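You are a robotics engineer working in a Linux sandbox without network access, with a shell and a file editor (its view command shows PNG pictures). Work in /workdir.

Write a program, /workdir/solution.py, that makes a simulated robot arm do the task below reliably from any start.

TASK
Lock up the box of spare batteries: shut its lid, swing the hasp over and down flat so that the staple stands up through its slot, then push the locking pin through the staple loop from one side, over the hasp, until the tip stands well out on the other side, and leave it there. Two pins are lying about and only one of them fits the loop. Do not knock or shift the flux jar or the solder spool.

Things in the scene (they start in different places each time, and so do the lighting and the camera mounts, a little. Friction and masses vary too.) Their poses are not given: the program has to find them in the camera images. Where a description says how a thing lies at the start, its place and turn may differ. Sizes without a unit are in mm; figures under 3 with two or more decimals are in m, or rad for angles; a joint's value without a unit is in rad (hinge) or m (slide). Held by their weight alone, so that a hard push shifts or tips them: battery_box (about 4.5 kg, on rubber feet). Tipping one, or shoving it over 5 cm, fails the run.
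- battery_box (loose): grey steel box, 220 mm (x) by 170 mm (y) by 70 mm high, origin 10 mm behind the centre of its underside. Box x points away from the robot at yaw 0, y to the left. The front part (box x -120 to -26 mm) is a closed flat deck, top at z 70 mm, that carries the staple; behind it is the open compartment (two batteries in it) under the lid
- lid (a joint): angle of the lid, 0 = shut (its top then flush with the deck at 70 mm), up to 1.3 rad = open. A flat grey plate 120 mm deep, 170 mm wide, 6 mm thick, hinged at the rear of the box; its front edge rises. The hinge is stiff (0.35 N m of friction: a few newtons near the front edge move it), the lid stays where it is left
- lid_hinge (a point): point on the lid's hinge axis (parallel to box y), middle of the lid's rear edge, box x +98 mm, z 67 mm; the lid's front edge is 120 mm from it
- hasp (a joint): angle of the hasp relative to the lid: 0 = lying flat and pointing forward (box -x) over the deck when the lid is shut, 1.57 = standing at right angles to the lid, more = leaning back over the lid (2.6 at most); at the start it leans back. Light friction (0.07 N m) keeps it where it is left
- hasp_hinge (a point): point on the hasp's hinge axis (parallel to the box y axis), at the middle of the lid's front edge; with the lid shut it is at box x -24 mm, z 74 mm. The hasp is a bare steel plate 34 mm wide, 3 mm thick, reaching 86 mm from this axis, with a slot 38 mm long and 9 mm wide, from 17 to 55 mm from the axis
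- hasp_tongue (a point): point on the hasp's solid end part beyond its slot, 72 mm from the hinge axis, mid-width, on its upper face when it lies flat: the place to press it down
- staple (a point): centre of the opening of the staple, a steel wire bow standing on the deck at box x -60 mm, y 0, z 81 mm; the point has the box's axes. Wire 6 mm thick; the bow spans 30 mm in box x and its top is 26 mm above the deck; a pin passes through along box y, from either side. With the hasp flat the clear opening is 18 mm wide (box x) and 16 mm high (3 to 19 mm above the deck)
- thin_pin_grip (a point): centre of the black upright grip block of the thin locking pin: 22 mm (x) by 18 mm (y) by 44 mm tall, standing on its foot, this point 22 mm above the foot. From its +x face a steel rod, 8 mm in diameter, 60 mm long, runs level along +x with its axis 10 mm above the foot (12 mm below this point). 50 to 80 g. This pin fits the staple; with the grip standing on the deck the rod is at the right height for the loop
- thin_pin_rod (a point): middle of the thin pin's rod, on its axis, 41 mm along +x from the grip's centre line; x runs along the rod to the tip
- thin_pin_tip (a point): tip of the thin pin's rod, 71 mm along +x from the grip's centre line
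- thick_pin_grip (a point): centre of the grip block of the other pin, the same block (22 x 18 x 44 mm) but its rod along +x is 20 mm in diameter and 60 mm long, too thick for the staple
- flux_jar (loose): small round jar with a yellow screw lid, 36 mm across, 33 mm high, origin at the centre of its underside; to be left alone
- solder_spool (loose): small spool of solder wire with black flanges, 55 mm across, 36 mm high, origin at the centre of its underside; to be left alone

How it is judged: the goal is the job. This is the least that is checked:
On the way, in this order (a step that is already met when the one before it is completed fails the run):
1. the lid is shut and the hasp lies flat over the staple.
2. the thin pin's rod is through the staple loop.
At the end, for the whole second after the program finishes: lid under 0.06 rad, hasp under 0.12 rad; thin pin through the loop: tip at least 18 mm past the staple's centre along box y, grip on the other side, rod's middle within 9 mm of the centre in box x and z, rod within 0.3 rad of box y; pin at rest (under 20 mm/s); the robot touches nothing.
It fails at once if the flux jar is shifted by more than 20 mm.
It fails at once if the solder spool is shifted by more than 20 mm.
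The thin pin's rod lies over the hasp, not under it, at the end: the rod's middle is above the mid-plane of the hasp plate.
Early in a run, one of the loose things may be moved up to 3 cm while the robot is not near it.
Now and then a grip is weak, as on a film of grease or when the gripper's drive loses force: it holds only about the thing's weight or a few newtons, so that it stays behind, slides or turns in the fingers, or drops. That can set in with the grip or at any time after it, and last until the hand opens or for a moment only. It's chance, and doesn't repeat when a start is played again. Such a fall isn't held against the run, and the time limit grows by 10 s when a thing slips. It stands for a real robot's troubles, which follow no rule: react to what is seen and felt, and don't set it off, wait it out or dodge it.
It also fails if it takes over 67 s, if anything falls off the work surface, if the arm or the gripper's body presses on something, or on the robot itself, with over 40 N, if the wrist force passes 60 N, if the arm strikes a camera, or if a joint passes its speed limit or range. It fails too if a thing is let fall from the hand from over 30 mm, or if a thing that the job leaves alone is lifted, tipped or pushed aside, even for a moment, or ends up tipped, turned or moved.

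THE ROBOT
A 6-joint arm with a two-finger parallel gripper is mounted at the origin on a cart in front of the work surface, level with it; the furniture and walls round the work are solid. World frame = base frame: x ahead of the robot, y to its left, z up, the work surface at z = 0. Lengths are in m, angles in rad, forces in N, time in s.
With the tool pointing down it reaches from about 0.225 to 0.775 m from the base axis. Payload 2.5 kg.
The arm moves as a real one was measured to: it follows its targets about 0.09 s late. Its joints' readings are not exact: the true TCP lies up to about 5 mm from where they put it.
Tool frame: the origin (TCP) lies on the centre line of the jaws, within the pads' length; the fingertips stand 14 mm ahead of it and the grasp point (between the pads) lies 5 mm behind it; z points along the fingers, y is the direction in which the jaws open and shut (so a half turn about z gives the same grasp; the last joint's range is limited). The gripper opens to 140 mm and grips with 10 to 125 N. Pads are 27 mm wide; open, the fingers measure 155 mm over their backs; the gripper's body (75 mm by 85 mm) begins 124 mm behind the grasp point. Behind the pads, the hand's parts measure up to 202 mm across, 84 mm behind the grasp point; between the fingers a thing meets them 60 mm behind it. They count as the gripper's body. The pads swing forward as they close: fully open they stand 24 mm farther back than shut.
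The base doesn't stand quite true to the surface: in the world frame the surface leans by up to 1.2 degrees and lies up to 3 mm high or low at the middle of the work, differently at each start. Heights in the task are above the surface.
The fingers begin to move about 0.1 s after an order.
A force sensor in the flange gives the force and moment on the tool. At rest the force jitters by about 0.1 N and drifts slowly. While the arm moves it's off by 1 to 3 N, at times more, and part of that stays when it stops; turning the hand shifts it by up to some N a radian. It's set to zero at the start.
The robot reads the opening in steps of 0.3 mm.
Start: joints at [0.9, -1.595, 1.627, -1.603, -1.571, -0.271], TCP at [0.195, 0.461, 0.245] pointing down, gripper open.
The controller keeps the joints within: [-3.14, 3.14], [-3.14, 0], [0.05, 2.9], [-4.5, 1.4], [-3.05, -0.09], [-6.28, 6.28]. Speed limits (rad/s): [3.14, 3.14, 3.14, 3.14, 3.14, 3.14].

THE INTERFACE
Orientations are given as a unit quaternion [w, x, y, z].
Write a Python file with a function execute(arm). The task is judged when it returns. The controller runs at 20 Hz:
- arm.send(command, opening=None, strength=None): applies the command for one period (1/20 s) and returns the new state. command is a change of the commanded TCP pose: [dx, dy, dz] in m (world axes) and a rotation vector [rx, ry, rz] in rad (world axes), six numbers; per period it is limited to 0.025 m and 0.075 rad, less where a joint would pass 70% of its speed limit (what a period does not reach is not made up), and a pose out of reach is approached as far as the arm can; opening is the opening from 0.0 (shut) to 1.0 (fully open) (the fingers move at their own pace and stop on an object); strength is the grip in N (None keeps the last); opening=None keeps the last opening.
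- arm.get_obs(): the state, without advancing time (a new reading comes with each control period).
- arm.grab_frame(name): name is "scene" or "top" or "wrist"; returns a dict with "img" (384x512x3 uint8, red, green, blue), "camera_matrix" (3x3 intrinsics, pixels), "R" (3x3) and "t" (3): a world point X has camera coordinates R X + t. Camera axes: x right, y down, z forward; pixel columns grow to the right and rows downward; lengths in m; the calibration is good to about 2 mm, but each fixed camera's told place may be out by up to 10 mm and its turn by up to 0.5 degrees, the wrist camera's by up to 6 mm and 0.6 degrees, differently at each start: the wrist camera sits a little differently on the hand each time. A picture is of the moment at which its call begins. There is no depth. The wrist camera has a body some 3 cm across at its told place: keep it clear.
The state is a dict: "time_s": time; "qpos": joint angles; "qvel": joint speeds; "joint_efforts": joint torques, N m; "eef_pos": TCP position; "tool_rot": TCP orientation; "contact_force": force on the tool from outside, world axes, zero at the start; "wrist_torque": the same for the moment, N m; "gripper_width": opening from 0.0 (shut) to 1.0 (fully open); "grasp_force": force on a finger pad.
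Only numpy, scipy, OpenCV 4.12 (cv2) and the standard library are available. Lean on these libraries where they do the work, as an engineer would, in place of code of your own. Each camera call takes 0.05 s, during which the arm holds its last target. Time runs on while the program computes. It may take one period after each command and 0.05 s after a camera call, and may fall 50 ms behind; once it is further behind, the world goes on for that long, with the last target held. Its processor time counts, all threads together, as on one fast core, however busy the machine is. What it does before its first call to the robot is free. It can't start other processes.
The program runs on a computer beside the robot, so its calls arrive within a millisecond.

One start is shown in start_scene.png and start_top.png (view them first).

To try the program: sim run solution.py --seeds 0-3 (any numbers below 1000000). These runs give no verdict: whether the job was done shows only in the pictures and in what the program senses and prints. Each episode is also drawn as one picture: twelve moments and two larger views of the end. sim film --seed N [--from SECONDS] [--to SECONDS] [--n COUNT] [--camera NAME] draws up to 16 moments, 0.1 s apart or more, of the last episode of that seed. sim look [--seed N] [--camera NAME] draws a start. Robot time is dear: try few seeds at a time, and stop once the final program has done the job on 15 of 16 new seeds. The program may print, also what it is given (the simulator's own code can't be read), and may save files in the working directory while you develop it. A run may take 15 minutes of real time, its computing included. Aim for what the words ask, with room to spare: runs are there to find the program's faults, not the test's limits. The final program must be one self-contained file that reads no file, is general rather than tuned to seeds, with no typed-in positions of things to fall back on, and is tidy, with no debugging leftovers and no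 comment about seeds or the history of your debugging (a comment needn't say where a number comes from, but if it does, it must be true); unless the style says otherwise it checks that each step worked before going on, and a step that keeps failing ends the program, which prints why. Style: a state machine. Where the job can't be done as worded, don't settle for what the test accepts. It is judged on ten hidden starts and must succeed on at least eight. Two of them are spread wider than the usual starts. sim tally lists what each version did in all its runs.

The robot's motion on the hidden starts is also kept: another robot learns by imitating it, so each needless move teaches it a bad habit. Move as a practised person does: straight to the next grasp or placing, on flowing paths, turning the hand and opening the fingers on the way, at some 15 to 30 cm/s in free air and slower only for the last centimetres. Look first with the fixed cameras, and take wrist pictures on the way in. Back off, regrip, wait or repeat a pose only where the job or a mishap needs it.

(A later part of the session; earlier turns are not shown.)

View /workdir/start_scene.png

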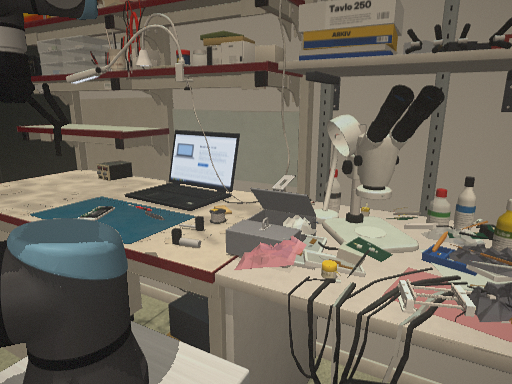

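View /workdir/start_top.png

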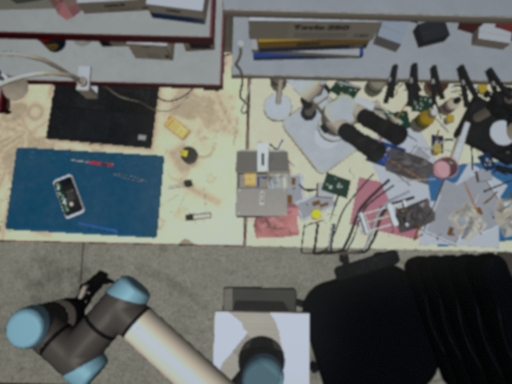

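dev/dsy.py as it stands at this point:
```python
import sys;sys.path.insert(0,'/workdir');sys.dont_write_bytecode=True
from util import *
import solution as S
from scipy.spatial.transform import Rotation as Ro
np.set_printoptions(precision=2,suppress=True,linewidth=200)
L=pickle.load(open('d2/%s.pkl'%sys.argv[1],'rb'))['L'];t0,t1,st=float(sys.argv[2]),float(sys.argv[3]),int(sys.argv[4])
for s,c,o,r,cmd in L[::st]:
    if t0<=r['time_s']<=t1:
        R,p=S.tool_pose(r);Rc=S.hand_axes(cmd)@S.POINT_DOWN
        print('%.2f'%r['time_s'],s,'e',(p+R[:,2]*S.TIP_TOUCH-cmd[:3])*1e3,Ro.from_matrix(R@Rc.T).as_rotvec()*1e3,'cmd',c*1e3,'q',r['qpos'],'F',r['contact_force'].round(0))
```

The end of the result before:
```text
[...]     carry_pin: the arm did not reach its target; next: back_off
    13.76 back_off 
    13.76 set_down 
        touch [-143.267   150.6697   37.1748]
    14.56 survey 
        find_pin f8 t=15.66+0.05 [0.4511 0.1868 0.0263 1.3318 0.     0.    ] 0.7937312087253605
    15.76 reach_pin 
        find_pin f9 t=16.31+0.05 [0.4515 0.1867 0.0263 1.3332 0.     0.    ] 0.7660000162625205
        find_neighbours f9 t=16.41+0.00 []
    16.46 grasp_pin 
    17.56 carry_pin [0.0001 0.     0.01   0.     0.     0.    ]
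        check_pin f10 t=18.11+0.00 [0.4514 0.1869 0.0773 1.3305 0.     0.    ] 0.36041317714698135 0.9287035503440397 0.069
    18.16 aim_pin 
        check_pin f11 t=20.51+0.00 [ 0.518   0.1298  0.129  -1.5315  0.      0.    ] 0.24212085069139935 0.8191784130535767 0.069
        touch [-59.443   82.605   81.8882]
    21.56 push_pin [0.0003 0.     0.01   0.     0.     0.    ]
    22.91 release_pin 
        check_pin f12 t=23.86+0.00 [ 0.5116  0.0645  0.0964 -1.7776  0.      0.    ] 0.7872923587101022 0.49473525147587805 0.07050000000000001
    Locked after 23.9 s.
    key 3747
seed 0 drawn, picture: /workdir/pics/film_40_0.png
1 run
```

```bash
cd /workdir && cat -n solution.py | sed -n 1,520p
```

```bash
cd /workdir && cat -n solution.py | sed -n 520,1100p
```

```bash
cd /workdir/dev && cat stage.py dbg.py; export OPENBLAS_NUM_THREADS=1; python3 dsy.py 3747 11.0 14.2 2; sim tally | tail -30
```

```text
     1	"""Lock the battery box: shut the lid, swing the hasp down, push the thin pin through the staple.
     2	
     3	A state machine (class Job). The fixed cameras find the box; wrist pictures taken on the
     4	move refine it and find the pin, by fitting the things' edges; touch gives the heights.
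     5	"""
     6	import time
     7	from collections import Counter, deque, namedtuple
     8	
     9	import cv2
    10	import numpy as np
    11	from scipy.spatial.transform import Rotation
    12	
    13	cv2.setNumThreads(1)
    14	
    15	MM = 1e-3
    16	UP = np.array([0.0, 0.0, 1.0])
    17	
    18	# ---------------------------------------------------------------- geometry
    19	
    20	DECK = 70 * MM
    21	LID_HINGE = np.array([98, 0, 67]) * MM
    22	HASP_HINGE = np.array([-122, 0, 7]) * MM        # from the lid's hinge, lid shut
    23	HASP_LENGTH = 86 * MM
    24	STAPLE = np.array([-60, 0, 81]) * MM
    25	BLOCK = np.array([11, 9, 22]) * MM              # half sizes of a pin's grip block
    26	ROD_TIP = np.array([71, 0, -12]) * MM           # from the block's centre
    27	THIN, THICK = 4 * MM, 10 * MM                   # rod radii
    28	
    29	MAX_LEAN = np.radians(1.2)                      # of the bench
    30	
    31	STROKE = 140 * MM
    32	TIP_SHUT = 14 * MM                              # the shut fingertips, ahead of the TCP
    33	TIP_TOUCH = TIP_SHUT + 1.5 * MM                 # where they are felt to touch
    34	
    35	# A box estimate is [x, y, z, yaw, tilt about x, tilt about y, lid, hasp];
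    36	# a pin estimate is [x, y, z, yaw, pitch, roll] of its block's centre.
    37	YAW, LID, HASP, PITCH, ROLL = 3, 6, 7, 4, 5
    38	
    39	
    40	def unit(v):
    41	    return v / (np.linalg.norm(v, axis=-1, keepdims=True) + 1e-12)
    42	
    43	
    44	def wrap(angle):
    45	    return (angle + np.pi) % (2 * np.pi) - np.pi
    46	
    47	
    48	def turn(axes, angles):
    49	    """Rotation matrix (or a stack of them) from Euler angles."""
    50	    return Rotation.from_euler(axes, angles).as_matrix()
    51	
    52	
    53	def place(rot, origin, points):
    54	    """Points (n, 3) put through a stack of m poses: (m, n, 3)."""
    55	    return points @ rot.swapaxes(-1, -2) + origin[..., None, :]
    56	
    57	
    58	def box_axes(box):
    59	    return turn("zxy", box[..., 3:6])
    60	
    61	
    62	def pin_axes(pin):
    63	    return turn("ZYX", pin[..., 3:6])
    64	
    65	
    66	def from_box(box, point):
    67	    return box[:3] + np.asarray(point) @ box_axes(box).T
    68	
    69	
    70	def to_box(box, point):
    71	    return (point - box[:3]) @ box_axes(box)
    72	
    73	
    74	def box_distance(box, points):
    75	    """How far points are from the box in plan view."""
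    76	    local = to_box(box, points)
    77	    return np.hypot(np.maximum(np.abs(local[..., 0] + 0.0075) - 0.1125, 0), np.maximum(np.abs(local[..., 1]) - 0.085, 0))
    78	
    79	
    80	def fingertip_reach(gap):
    81	    """How far the fingertips stand ahead of the TCP; the pads swing on an arc."""
    82	    link, offset = 100 * MM, 5 * MM
    83	    return TIP_SHUT - np.sqrt(link**2 - offset**2) + np.sqrt(link**2 - (gap / 2 - offset) ** 2)
    84	
    85	
    86	def sample_lines(lines, spacing):
    87	    """Points and directions along line segments that are given in mm."""
    88	    points, directions = [], []
    89	    for a, b in np.array(lines, float):
    90	        n = max(1, round(np.linalg.norm(b - a) / spacing))
    91	        points.append(a + np.outer((np.arange(n) + 0.5) / n, b - a))
    92	        directions.append(np.tile(unit(b - a), (n, 1)))
    93	    return np.vstack(points) * MM, np.vstack(directions)
    94	
    95	
    96	def mirrored(*lines):
    97	    return [np.array(line) * [1, side, 1] for line in lines for side in (1, -1)]
    98	
    99	
   100	def hidden_by(eye, points, low, high):
   101	    """Whether the sight line to each point passes through an axis-aligned block."""
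   102	    enter, leave = 0.0, np.inf
   103	    for i in range(3):
   104	        ray = eye[..., i] - points[..., i] + 1e-9
   105	        a, b = (low[i] - points[..., i]) / ray, (high[i] - points[..., i]) / ray
   106	        enter, leave = np.maximum(enter, np.minimum(a, b)), np.minimum(leave, np.maximum(a, b))
   107	    return enter < leave
   108	
   109	
   110	def grid(*axes):
   111	    return np.stack(np.meshgrid(*axes, indexing="ij"), -1).reshape(-1, len(axes))
   112	
   113	
   114	def varied(estimate, index, values):
   115	    stack = np.tile(estimate, (len(values), 1))
   116	    stack[:, index] = values
   117	    return stack
   118	
   119	
   120	# ------------------------------------------------------------- edge models
   121	# A model maps a stack of estimates and the eye's place to points on the thing's
   122	# edges, the edges' directions there, and which of the points can be seen.
   123	
   124	BODY_PART, LID_PART, HASP_PART = range(3)
   125	# Each entry: part, line segments in mm, the normal of a face that must not be seen edge-on,
   126	# and a radius in mm for round bars, whose outline lies to one side of the line.
   127	BOX_LINES = [
   128	    (BODY_PART, [[(-119.8, -82, 70), (-119.8, 82, 70)], [(-26.3, -82, 70), (-26.3, 82, 70)]]
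   129	     + mirrored([(-117, 84.8, 70), (-28, 84.8, 70)]), (0, 0, 1), 0),
   130	    (BODY_PART, [[(-120, -82, 2), (-120, 82, 2)]] + mirrored([(-120, 85, 5), (-120, 85, 66)]), (1, 0, 0), 0),
   131	    (BODY_PART, mirrored([(-117, 85, 2), (97, 85, 2)], [(100, 85, 5), (100, 85, 62)]), (0, 1, 0), 0),
   132	    (BODY_PART, [[(103, -73, 67), (103, 73, 67)]], (0, 0, 1), 3),
   133	    (LID_PART, [[(-119.7, -82, 3), (-119.7, 82, 3)], [(-0.3, -82, 2.5), (-0.3, 82, 2.5)]]
   134	     + mirrored([(-118, 84.8, 3), (-2, 84.8, 3)]), (0, 0, 1), 0),
   135	    (HASP_PART, [[(-55, -4, -2.5), (-55, 4, -2.5)], [(-17, -4, -2.5), (-17, 4, -2.5)]]
   136	     + mirrored([(-84, 17, -2.5), (-3, 17, -2.5)], [(-53, 4.5, -2.5), (-19, 4.5, -2.5)]), (0, 0, 1), 0),
   137	    (HASP_PART, mirrored([(-86, -16, -1), (-86, 16, -1)]), (0, 0, 1), 3)]
   138	BOX_SOLIDS = np.array([[(-119, -84, 3), (97, 84, 69)],
   139	                       [(-119, -84, -3), (0, 84, 2)],
   140	                       [(-88, -17, -4), (0, 17, -1)]]) * MM
   141	BOX_EDGES = [(part, *sample_lines(lines, 6 if part == HASP_PART else 11), np.array(face, float), radius * MM)
   142	             for part, lines, face, radius in BOX_LINES]
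   143	BOX_PART = np.concatenate([np.full(len(edges[1]), edges[0]) for edges in BOX_EDGES])
   144	
   145	
   146	def box_model(boxes, eye):
   147	    body = box_axes(boxes), boxes[:, :3]
   148	    lid = body[0] @ turn("y", boxes[:, [LID]]), body[1] + body[0] @ LID_HINGE
   149	    hasp = lid[0] @ turn("y", boxes[:, [HASP]]), lid[1] + lid[0] @ HASP_HINGE
   150	    parts = body, lid, hasp
   151	    pieces = []
   152	    for part, points, along, face, radius in BOX_EDGES:
   153	        rot, origin = parts[part]
   154	        points, along = place(rot, origin, points), along @ rot.swapaxes(1, 2)
   155	        sight = unit(eye - points)
   156	        seen = np.abs(np.einsum("mni,mi->mn", sight, rot @ face)) > 0.12
   157	        if radius:
   158	            points, seen = points + radius * unit(np.cross(along, sight)), np.ones_like(seen)
   159	        pieces.append((points, along, seen))
   160	    points, along, seen = (np.concatenate(p, 1) for p in zip(*pieces))
   161	    for part, ((rot, origin), solid) in enumerate(zip(parts, BOX_SOLIDS)):
   162	        hidden = hidden_by((eye - origin[:, None]) @ rot, (points - origin[:, None]) @ rot, *solid)
   163	        seen &= ~hidden | (BOX_PART == part) & (part != BODY_PART)
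   164	    return points, along, seen
   165	
   166	
   167	def deck_model(boxes, eye):
   168	    points, along = BOX_EDGES[0][1:3]
   169	    rot = box_axes(boxes)
   170	    points = place(rot, boxes[:, :3], points)
   171	    return points, along @ rot.swapaxes(1, 2), np.ones(points.shape[:2], bool)
   172	
   173	
   174	def block_edges(radius):
   175	    """The axes of the grip block's rounded edges, with the two faces that meet at each."""
   176	    core, axes, rows = BLOCK - radius, np.eye(3), []
   177	    for i, j, k in ((0, 1, 2), (1, 2, 0), (2, 0, 1)):
   178	        for a, b in grid((1, -1), (1, -1)):
   179	            for s in (-0.8, -0.27, 0.27, 0.8) if i == 2 else (-0.55, 0.55):
   180	                rows.append([core * (s * axes[i] + a * axes[j] + b * axes[k]),
   181	                             axes[i], a * axes[j], b * axes[k]])
   182	    return np.array(rows).swapaxes(0, 1)
   183	
   184	
   185	BLOCK_EDGES = block_edges(3 * MM)
   186	BLOCK_RIM = 2.5 * MM    # an outline against the light is found a little inside a black thing
   187	ON_BLOCK = len(BLOCK_EDGES[0])
   188	ROD_AXIS = np.repeat(varied(ROD_TIP, 0, np.linspace(17, 66, 8) * MM), 2, 0)
   189	ROD_SIDE = np.tile([1.0, -1.0], 8)[:, None]
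   190	
   191	
   192	def pin_model(radius):
   193	    def model(pins, eye):
   194	        rot = pin_axes(pins)
   195	        eye = (eye - pins[:, None, :3]) @ rot
   196	        core, along, face_a, face_b = BLOCK_EDGES
   197	        sight = eye - core
   198	        out = unit(np.cross(along, sight))
   199	        out *= np.sign((out * (face_a + face_b)).sum(2, keepdims=True))
   200	        on_outline = (sight * face_a).sum(2) * (sight * face_b).sum(2) < 0
   201	        forward = np.array([1.0, 0, 0])
   202	        across = unit(np.cross(forward, eye - ROD_TIP))
   203	        rod = np.concatenate([ROD_AXIS + radius * ROD_SIDE * across,
   204	                              ROD_TIP + radius * 0.3 * ROD_SIDE[:2] * across], 1)
   205	        directions = np.tile(np.vstack([along, np.tile(forward, (rod.shape[1], 1))]), (len(pins), 1, 1))
   206	        directions[:, -2:] = across
   207	        points = np.concatenate([core + BLOCK_RIM * out, rod], 1)
   208	        seen = np.concatenate([on_outline, ~hidden_by(eye, rod, -BLOCK, BLOCK)], 1)
   209	        return place(rot, pins[:, :3], points), directions @ rot.swapaxes(1, 2), seen
   210	    return model
   211	
   212	
   213	THIN_PIN, THICK_PIN = pin_model(THIN), pin_model(THICK)
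   214	
   215	# The outlines of the two pads as the wrist camera sees them, in mm from a fingertip's inner edge.
   216	PAD_EDGES = sample_lines([[(12.6, 1.8, 0), (12.6, 5.6, 0)], [(10, 0.55, 0), (-10, 0.55, 0)],
   217	                          [(12.6, 6.9, -3), (12.6, 6.9, -48)], [(-12.6, 0.55, -3), (-12.6, 0.55, -48)]], 5)
   218	# Convex pieces that cover one finger and its links, measured the same way.
   219	FINGER_COVER = [grid((-16, 16), (-2, 10), (-70, 1)), grid((-19, 19), (-3, 20), (-130, -58)),
   220	                grid((-16, 16), (0, 48), (-110, -72)), grid((-16, 16), (-20, 52), (-165, -110))]
   221	
   222	
   223	def on_fingers(points, gap):
   224	    """Points given on one finger, as tool coordinates on both."""
   225	    points = points + [0, gap / 2, fingertip_reach(gap)]
   226	    return np.array([points, points * [1, -1, 1]])
   227	
   228	
   229	# ------------------------------------------------------------------ vision
   230	
   231	# Weights of brightness, blue against yellow, and red against green in telling an edge.
   232	STEEL_ON_BENCH, STEEL_ON_BOX = (0.12, 5.0, 3.0), (0.4, 6.0, 6.0)
   233	
   234	
   235	class View:
   236	    """One picture with its calibration and its edge maps."""
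   237	
   238	    def __init__(self, frame, correction=np.zeros(6)):
   239	        nudge = Rotation.from_rotvec(correction[3:]).as_matrix()
   240	        self.K = frame["camera_matrix"]
   241	        self.R = nudge @ frame["R"]
   242	        self.t = nudge @ frame["t"] + correction[:3]
   243	        self.eye = -self.R.T @ self.t
   244	        self.image = frame["img"]
   245	        self.free = np.zeros(self.image.shape[:2], np.uint8)
   246	        self.free[4:-4, 4:-4] = 1
   247	        # Log brightness makes edges as strong in shade as in light. Two colour ratios tell
   248	        # steel from paint and bench whatever the shadows; in black parts they are only noise.
   249	        logs = cv2.LUT(self.image, np.log(np.arange(256, dtype=np.float32) + 20))
   250	        mix = np.float32([[1 / 3, 1 / 3, 1 / 3], [-0.5, -0.5, 1], [1, -1, 0]])
   251	        self.light, *tints = cv2.split(cv2.GaussianBlur(cv2.transform(logs, mix), (0, 0), 0.8))
   252	        lit = np.clip(2 * self.light - 7.8, 0, 1)
   253	        self.tints = [tint * lit for tint in tints]
   254	        self.weights = None
   255	        self.weigh(0.7, 3.0, 3.0)
   256	
   257	    def weigh(self, light, blue, red):
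   258	        """Set how much brightness and the two colour ratios count towards an edge."""
   259	        if self.weights != (light, blue, red):
   260	            self.weights = light, blue, red
   261	            self.tones = cv2.merge([self.light * light, self.tints[0] * blue, self.tints[1] * red])
   262	            self.fields = {}
   263	
   264	    def project(self, points):
   265	        p = points @ (self.K @ self.R).T + self.K @ self.t
   266	        return p[..., :2] / p[..., 2:]
   267	
   268	    def cast(self, pixel, point, normal):
   269	        """Where a pixel's sight line meets a plane."""
   270	        ray = self.R.T @ np.linalg.solve(self.K, [pixel[0], pixel[1], 1])
   271	        return self.eye + ray * ((point - self.eye) @ normal) / (ray @ normal)
   272	
   273	    @staticmethod
   274	    def read(image, pixels):
   275	        flat = pixels.reshape(len(pixels), -1, 2).astype(np.float32)
   276	        values = cv2.remap(image, flat, None, cv2.INTER_LINEAR)
   277	        return values.reshape(pixels.shape[:-1] + image.shape[2:])
   278	
   279	    def field(self, blur):
   280	        """Edge direction as a doubled-angle vector whose length saturates with contrast."""
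   281	        if not self.fields:
   282	            gx, gy = (cv2.Sobel(self.tones, -1, *d, scale=1 / 8) for d in ((1, 0), (0, 1)))
   283	            xx, yy, xy = (cv2.transform(g, np.ones((1, 3))) for g in (gx * gx, gy * gy, gx * gy))
   284	            scale = self.free / (xx + yy + 0.025**2)
   285	            self.fields[0] = cv2.merge([(xx - yy) * scale, 2 * xy * scale])
   286	        if blur not in self.fields:
   287	            self.fields[blur] = cv2.GaussianBlur(self.fields[0], (0, 0), blur)
   288	        return self.fields[blur]
   289	
   290	    def outline(self, model, estimates):
   291	        """Pixels, edge normals and visibility of a model's points."""
   292	        points, along, seen = model(np.atleast_2d(estimates), self.eye)
   293	        pixels = self.project(points)
   294	        step = self.project(points + along * MM) - pixels
   295	        normals = unit(step[..., ::-1] * [1, -1])
   296	        return pixels, normals, seen & (self.read(self.free, pixels) > 0)
   297	
   298	    def agreement(self, pixels, normals, blur):
   299	        """How well the picture's edges run along the given ones, point by point."""
   300	        f = self.read(self.field(blur), pixels)
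   301	        nx, ny = np.float32(normals[..., 0]), np.float32(normals[..., 1])
   302	        return f[..., 0] * (nx * nx - ny * ny) + f[..., 1] * (2 * nx * ny)
   303	
   304	    def score(self, model, estimates, blur):
   305	        pixels, normals, seen = self.outline(model, estimates)
   306	        return (self.agreement(pixels, normals, blur) * seen).sum(1)
   307	
   308	    def slide(self, model, estimate, shifts, blur):
   309	        """The score of one estimate under each of many small level shifts."""
   310	        trio = np.tile(estimate, (3, 1))
   311	        trio[1, 0] += 0.01
   312	        trio[2, 1] += 0.01
   313	        pixels, normals, seen = self.outline(model, trio)
   314	        pixels = np.float32(pixels[:, seen[0]])
   315	        if not pixels.size:
   316	            return np.zeros(len(shifts))
   317	        rate = (pixels[1:] - pixels[0]).reshape(2, -1) / 0.01
   318	        moved = pixels[0] + (np.float32(shifts) @ rate).reshape(len(shifts), -1, 2)
   319	        return self.agreement(moved, normals[0, seen[0]], blur).sum(1)
   320	
   321	    def edge_peaks(self, pixels, normals, reach):
   322	        """Offsets and strengths of the edges that cross each point's normal."""
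   323	        offsets = np.arange(-reach - 2, reach + 3)
   324	        strip = (pixels[:, None, None] + offsets[:, None, None] * normals[:, None, None]
   325	                 + np.arange(-3, 4, 1.5)[:, None] * (normals[:, ::-1] * [1, -1])[:, None, None])
   326	        profile = self.read(self.tones, strip).mean(2)
   327	        slope = np.linalg.norm(profile[:, 2:] - profile[:, :-2], axis=2) / 2
   328	        a, b, c = slope[:, :-2], slope[:, 1:-1], slope[:, 2:]
   329	        peak = (b > a) & (b >= c) & (self.read(self.free, strip[:, 2:-2, 2]) > 0)
   330	        where = offsets[2:-2] + peak * 0.5 * (c - a) / np.maximum(2 * b - a - c, 1e-6)
   331	        return where, peak * b**2 / (b**2 + 0.025**2)
   332	
   333	    def fit(self, model, start, spread, reaches=(6, 3, 2)):
   334	        """Robust Gauss-Newton fit to the picture's edges, held to the start by `spread`.
   335	
   336	        Returns the estimate and each point's support (NaN where it is not seen)."""
   337	        estimate, spread = np.array(start, float), np.array(spread, float)
   338	        steps = np.diag(spread)[spread > 0]
   339	        total = np.zeros(len(steps))
   340	        for reach in reaches:
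   341	            pixels, normals, seen = self.outline(model, np.vstack([estimate, estimate + 0.01 * steps]))
   342	            support = np.full(seen.shape[1], np.nan)
   343	            seen = seen[0]
   344	            if not seen.any():
   345	                break
   346	            pixels, normals = pixels[:, seen], normals[0, seen]
   347	            jac = ((pixels[1:] - pixels[0]) * normals).sum(2).T / 0.01
   348	            where, strength = self.edge_peaks(pixels[0], normals, reach + 1)
   349	            change = np.zeros(len(steps))
   350	            for width in np.linspace(0.7, 0.45, 4) * reach:
   351	                vote = strength * np.exp(-0.5 * ((where - (jac @ change)[:, None]) / width) ** 2)
   352	                weight = vote / (vote.sum(1, keepdims=True) + 0.25) / 1.5**2
   353	                change = np.linalg.solve((jac.T * weight.sum(1)) @ jac + np.eye(len(steps)),
   354	                                         jac.T @ (weight * where).sum(1) - total)
   355	            total += change
   356	            estimate += change @ steps
   357	            support[seen] = vote.max(1)
   358	        return estimate, support
   359	
   360	
   361	def wrist_view(frame, state, correction):
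   362	    """A wrist picture with the camera's mount corrected and the fingers masked out."""
   363	    view = View(frame, correction)
   364	    rot, tcp = tool_pose(state)
   365	    for cover in FINGER_COVER:
   366	        for corners in on_fingers(cover * MM, state["gripper_width"] * STROKE):
   367	            pixels = view.project(place(rot, tcp, corners))
   368	            cv2.fillConvexPoly(view.free, cv2.convexHull(np.int32(pixels.round())), 0)
   369	    return view
   370	
   371	
   372	def tool_pose(state):
   373	    return Rotation.from_quat(np.roll(state["tool_rot"], -1)).as_matrix(), state["eef_pos"]
   374	
   375	
   376	# The functions below that yield do so between slices of work, so that the arm can keep moving.
   377	
   378	def calibrate_wrist(frame, state):
   379	    """The error of the wrist camera's mount, from where it sees the open finger pads."""
   380	    view = View(frame)
   381	    view.weigh(1.0, 0.0, 0.0)
   382	    rot, tcp = tool_pose(state)
   383	    points = place(rot, tcp, on_fingers(PAD_EDGES[0], state["gripper_width"] * STROKE).reshape(-1, 3))
   384	    points = points @ view.R.T + view.t
   385	    along = np.vstack([PAD_EDGES[1], PAD_EDGES[1] * [1, -1, 1]]) @ rot.T
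   386	
   387	    def pads(corrections, _):
   388	        seen_at = place(Rotation.from_rotvec(corrections[:, 3:]).as_matrix(), corrections[:, :3], points)
   389	        world = (seen_at - view.t) @ view.R
   390	        return world, np.broadcast_to(along, world.shape), np.ones(world.shape[:2], bool)
   391	
   392	    yield
   393	    shifts = np.arange(-10, 10.1, 1.25) * MM
   394	    trials = varied(np.zeros(6), [0, 1], grid(shifts, shifts))
   395	    start = trials[view.score(pads, trials, 1.0).argmax()]
   396	    yield
   397	    correction, support = view.fit(pads, start, [5 * MM] * 3 + [0.006] * 3, (4, 2, 2))
   398	    return correction if np.nanmean(support) > 0.6 else None
   399	
   400	
   401	def best_angle(view, box, joint, angles):
   402	    trials = varied(box, joint, angles)
   403	    return trials[view.score(box_model, trials, 1.0).argmax()]
   404	
   405	
   406	def find_box(top, scene):
   407	    """Search the top picture for the deck; the whole box in both pictures picks the match."""
   408	    xs, ys = np.arange(-0.18, 0.2, 0.008), np.arange(-0.32, 0.33, 0.008)
   409	    shifts, yaws = grid(xs, ys), np.arange(-0.6, 0.61, 0.1)
   410	    ahead = np.array([0.58, 0, 0, 0, 0, 0, 0.7, 2.1])
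   411	    scores = np.array([top.slide(deck_model, box, shifts, 1.0) for box in varied(ahead, YAW, yaws)])
   412	    best = scores.max(0).reshape(len(xs), len(ys))
   413	    peaks = np.flatnonzero(best == cv2.dilate(best, np.ones((5, 5))))
   414	    slack = grid(np.arange(-7, 8), np.arange(-7, 8))    # pixels by which the two cameras may disagree
   415	    found = []
   416	    for peak in peaks[np.argsort(-best.ravel()[peaks])[:6]]:
   417	        box = ahead.copy()
   418	        box[:2] += shifts[peak]
   419	        box[YAW] = yaws[scores[:, peak].argmax()]
   420	        box, _ = top.fit(deck_model, box, [0.01, 0.01, 0, 0.1, 0, 0, 0, 0], (2,))
   421	        trials = varied(box, LID, np.arange(0.2, 1.31, 0.07))
   422	        pixels, normals, seen = scene.outline(box_model, trials)
   423	        body = seen[0] & (BOX_PART == BODY_PART)
   424	        shift = slack[scene.agreement(pixels[0, body] + slack[:, None], normals[0, body], 1.0).sum(1).argmax()]
   425	        total = top.score(box_model, trials, 1.0) + (scene.agreement(pixels + shift, normals, 1.0) * seen).sum(1)
   426	        found.append((total.max(), trials[total.argmax()]))
   427	    return max(found, key=lambda f: f[0])[1]
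   428	
   429	
   430	def fit_box(view, box, lids, hasps, rise, tilt):
   431	    spread = np.array([8 * MM, 8 * MM, rise, 0.05, tilt, tilt, 0.05, 0.1])
   432	    spread[[LID, HASP]] *= [len(lids) > 1, len(hasps) > 1]
   433	    for reaches in ((6, 3), (3, 2)):
   434	        yield
   435	        box = best_angle(view, best_angle(view, box, LID, lids), HASP, hasps)
   436	        yield
   437	        box, support = view.fit(box_model, box, spread, reaches)
   438	    box[4:6] *= MAX_LEAN / max(np.hypot(*box[4:6]), MAX_LEAN)
   439	    return box, support
   440	
   441	
   442	def track_box(view, box, lids, hasps, wander=0.04, rise=1.5 * MM, tilt=0.004):
   443	    """Refit the box in a wrist picture, trying the given joint angles and shifts up to `wander`.
   444	
   445	    Returns the estimate and the mean support of the body's, the lid's and the hasp's edges."""
   446	    steps = np.arange(-wander, wander + MM, 4 * MM)
   447	    shifts, found = grid(steps, steps), []
   448	    for trial in varied(box, YAW, box[YAW] + np.linspace(-0.1, 0.1, 5)):
   449	        yield
   450	        scores = view.slide(box_model, trial, shifts, 2.5)
   451	        trial[:2] += shifts[scores.argmax()]
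   452	        found.append((scores.max(), trial))
   453	    moved = max(found, key=lambda f: f[0])[1]
   454	    fits = [(yield from fit_box(view, moved, lids, hasps, rise, tilt))]
   455	    if np.linalg.norm(fits[0][0][:2] - box[:2]) > 3 * MM:
   456	        fits.append((yield from fit_box(view, box, lids, hasps, rise, tilt)))
   457	    box, support = max(fits, key=lambda f: np.nansum(f[1]))
   458	    return box, [mean_support(support[BOX_PART == part]) for part in range(3)]
   459	
   460	
   461	def mean_support(support):
   462	    """The mean over the points in view; low if there are only a few."""
   463	    return np.nansum(support) / max(np.isfinite(support).sum(), 8)
   464	
   465	
   466	def dark_patches(view, height, size, ratios):
   467	    """Contours of the dark patches narrower than `size` mm, and the picture's pixels per mm."""
   468	    scale = view.K[0, 0] / (view.eye[2] - height) * MM
   469	    grey = cv2.blur(cv2.cvtColor(view.image, cv2.COLOR_RGB2GRAY), (3, 3))
   470	    around = cv2.morphologyEx(grey * view.free, cv2.MORPH_CLOSE, np.ones((int(size * scale) | 1,) * 2))
   471	    contours = []
   472	    for ratio in ratios:
   473	        dark = cv2.morphologyEx(np.uint8(grey < np.float32(ratio) * around) & view.free,
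   474	                                cv2.MORPH_OPEN, np.ones((3, 3)))
   475	        contours += cv2.findContours(dark, cv2.RETR_EXTERNAL, cv2.CHAIN_APPROX_SIMPLE)[0]
   476	    return [c for c in contours if cv2.contourArea(cv2.convexHull(c)) > 220 * scale**2], scale
   477	
   478	
   479	def block_centres(view, height):
   480	    """Centres of the dark patches that are about as large as a grip block."""
   481	    contours, scale = dark_patches(view, height, 45, (0.25, 0.33, 0.42, 0.5, 0.6, 0.7))
   482	    centres = []
   483	    for contour in contours:
   484	        hull = cv2.convexHull(contour)      # a lit top face may leave only the sides dark
   485	        m, sides = cv2.moments(hull), np.array(cv2.minAreaRect(hull)[1]) / scale
   486	        if m["m00"] < min(1500 * scale**2, 2.5 * cv2.contourArea(contour)) and 12 < sides.min() and sides.max() < 65:
   487	            centre = np.array([m["m10"], m["m01"]]) / m["m00"]
   488	            if all(np.linalg.norm(c - centre) > 2.5 * scale for c in centres):
   489	                centres.append(centre)
   490	    return centres
   491	
   492	
   493	def all_headings(spot, roll):
   494	    return varied(np.r_[spot, 0, 0, roll], YAW, np.arange(-np.pi, np.pi, 0.06))
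   495	
   496	
   497	def fit_pin(view, model, trials):
   498	    """The best fit of a pin among trial poses, and its quality (0 to 1)."""
   499	    pixels, normals, seen = view.outline(model, trials)
   500	    votes = view.agreement(pixels, normals, 1.3) * seen
   501	    scores = votes[:, ON_BLOCK:].sum(1) + 0.5 * votes[:, :ON_BLOCK].sum(1)
   502	    fits = []
   503	    for _ in range(2):
   504	        yield
   505	        start = trials[scores.argmax()]
   506	        scores[np.abs(wrap(trials[:, YAW] - start[YAW])) < 0.2] = -np.inf
   507	        pin, support = view.fit(model, start, [3 * MM, 3 * MM, 0, 0.08, 0, 0], (3, 2))
   508	        sides = support[ON_BLOCK:-2].reshape(-1, 2).min(1)
   509	        rod = np.nansum(sides) / max(np.isfinite(sides).sum(), 5)
   510	        fits.append((pin, mean_support(support[:ON_BLOCK]) * rod))
   511	    return max(fits, key=lambda f: f[1])
   512	
   513	
   514	def find_pin(view, box, rolls=(0.0,), near=None):
   515	    """The thin pin on the bench or on the shut box, and the fit's quality; None if not seen."""
   516	    normal = box_axes(box)[:, 2]
   517	    best = None, 0.0
   518	    for centre in block_centres(view, box[2] + BLOCK[2]):
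   519	        for roll in rolls:
   520	            yield
```

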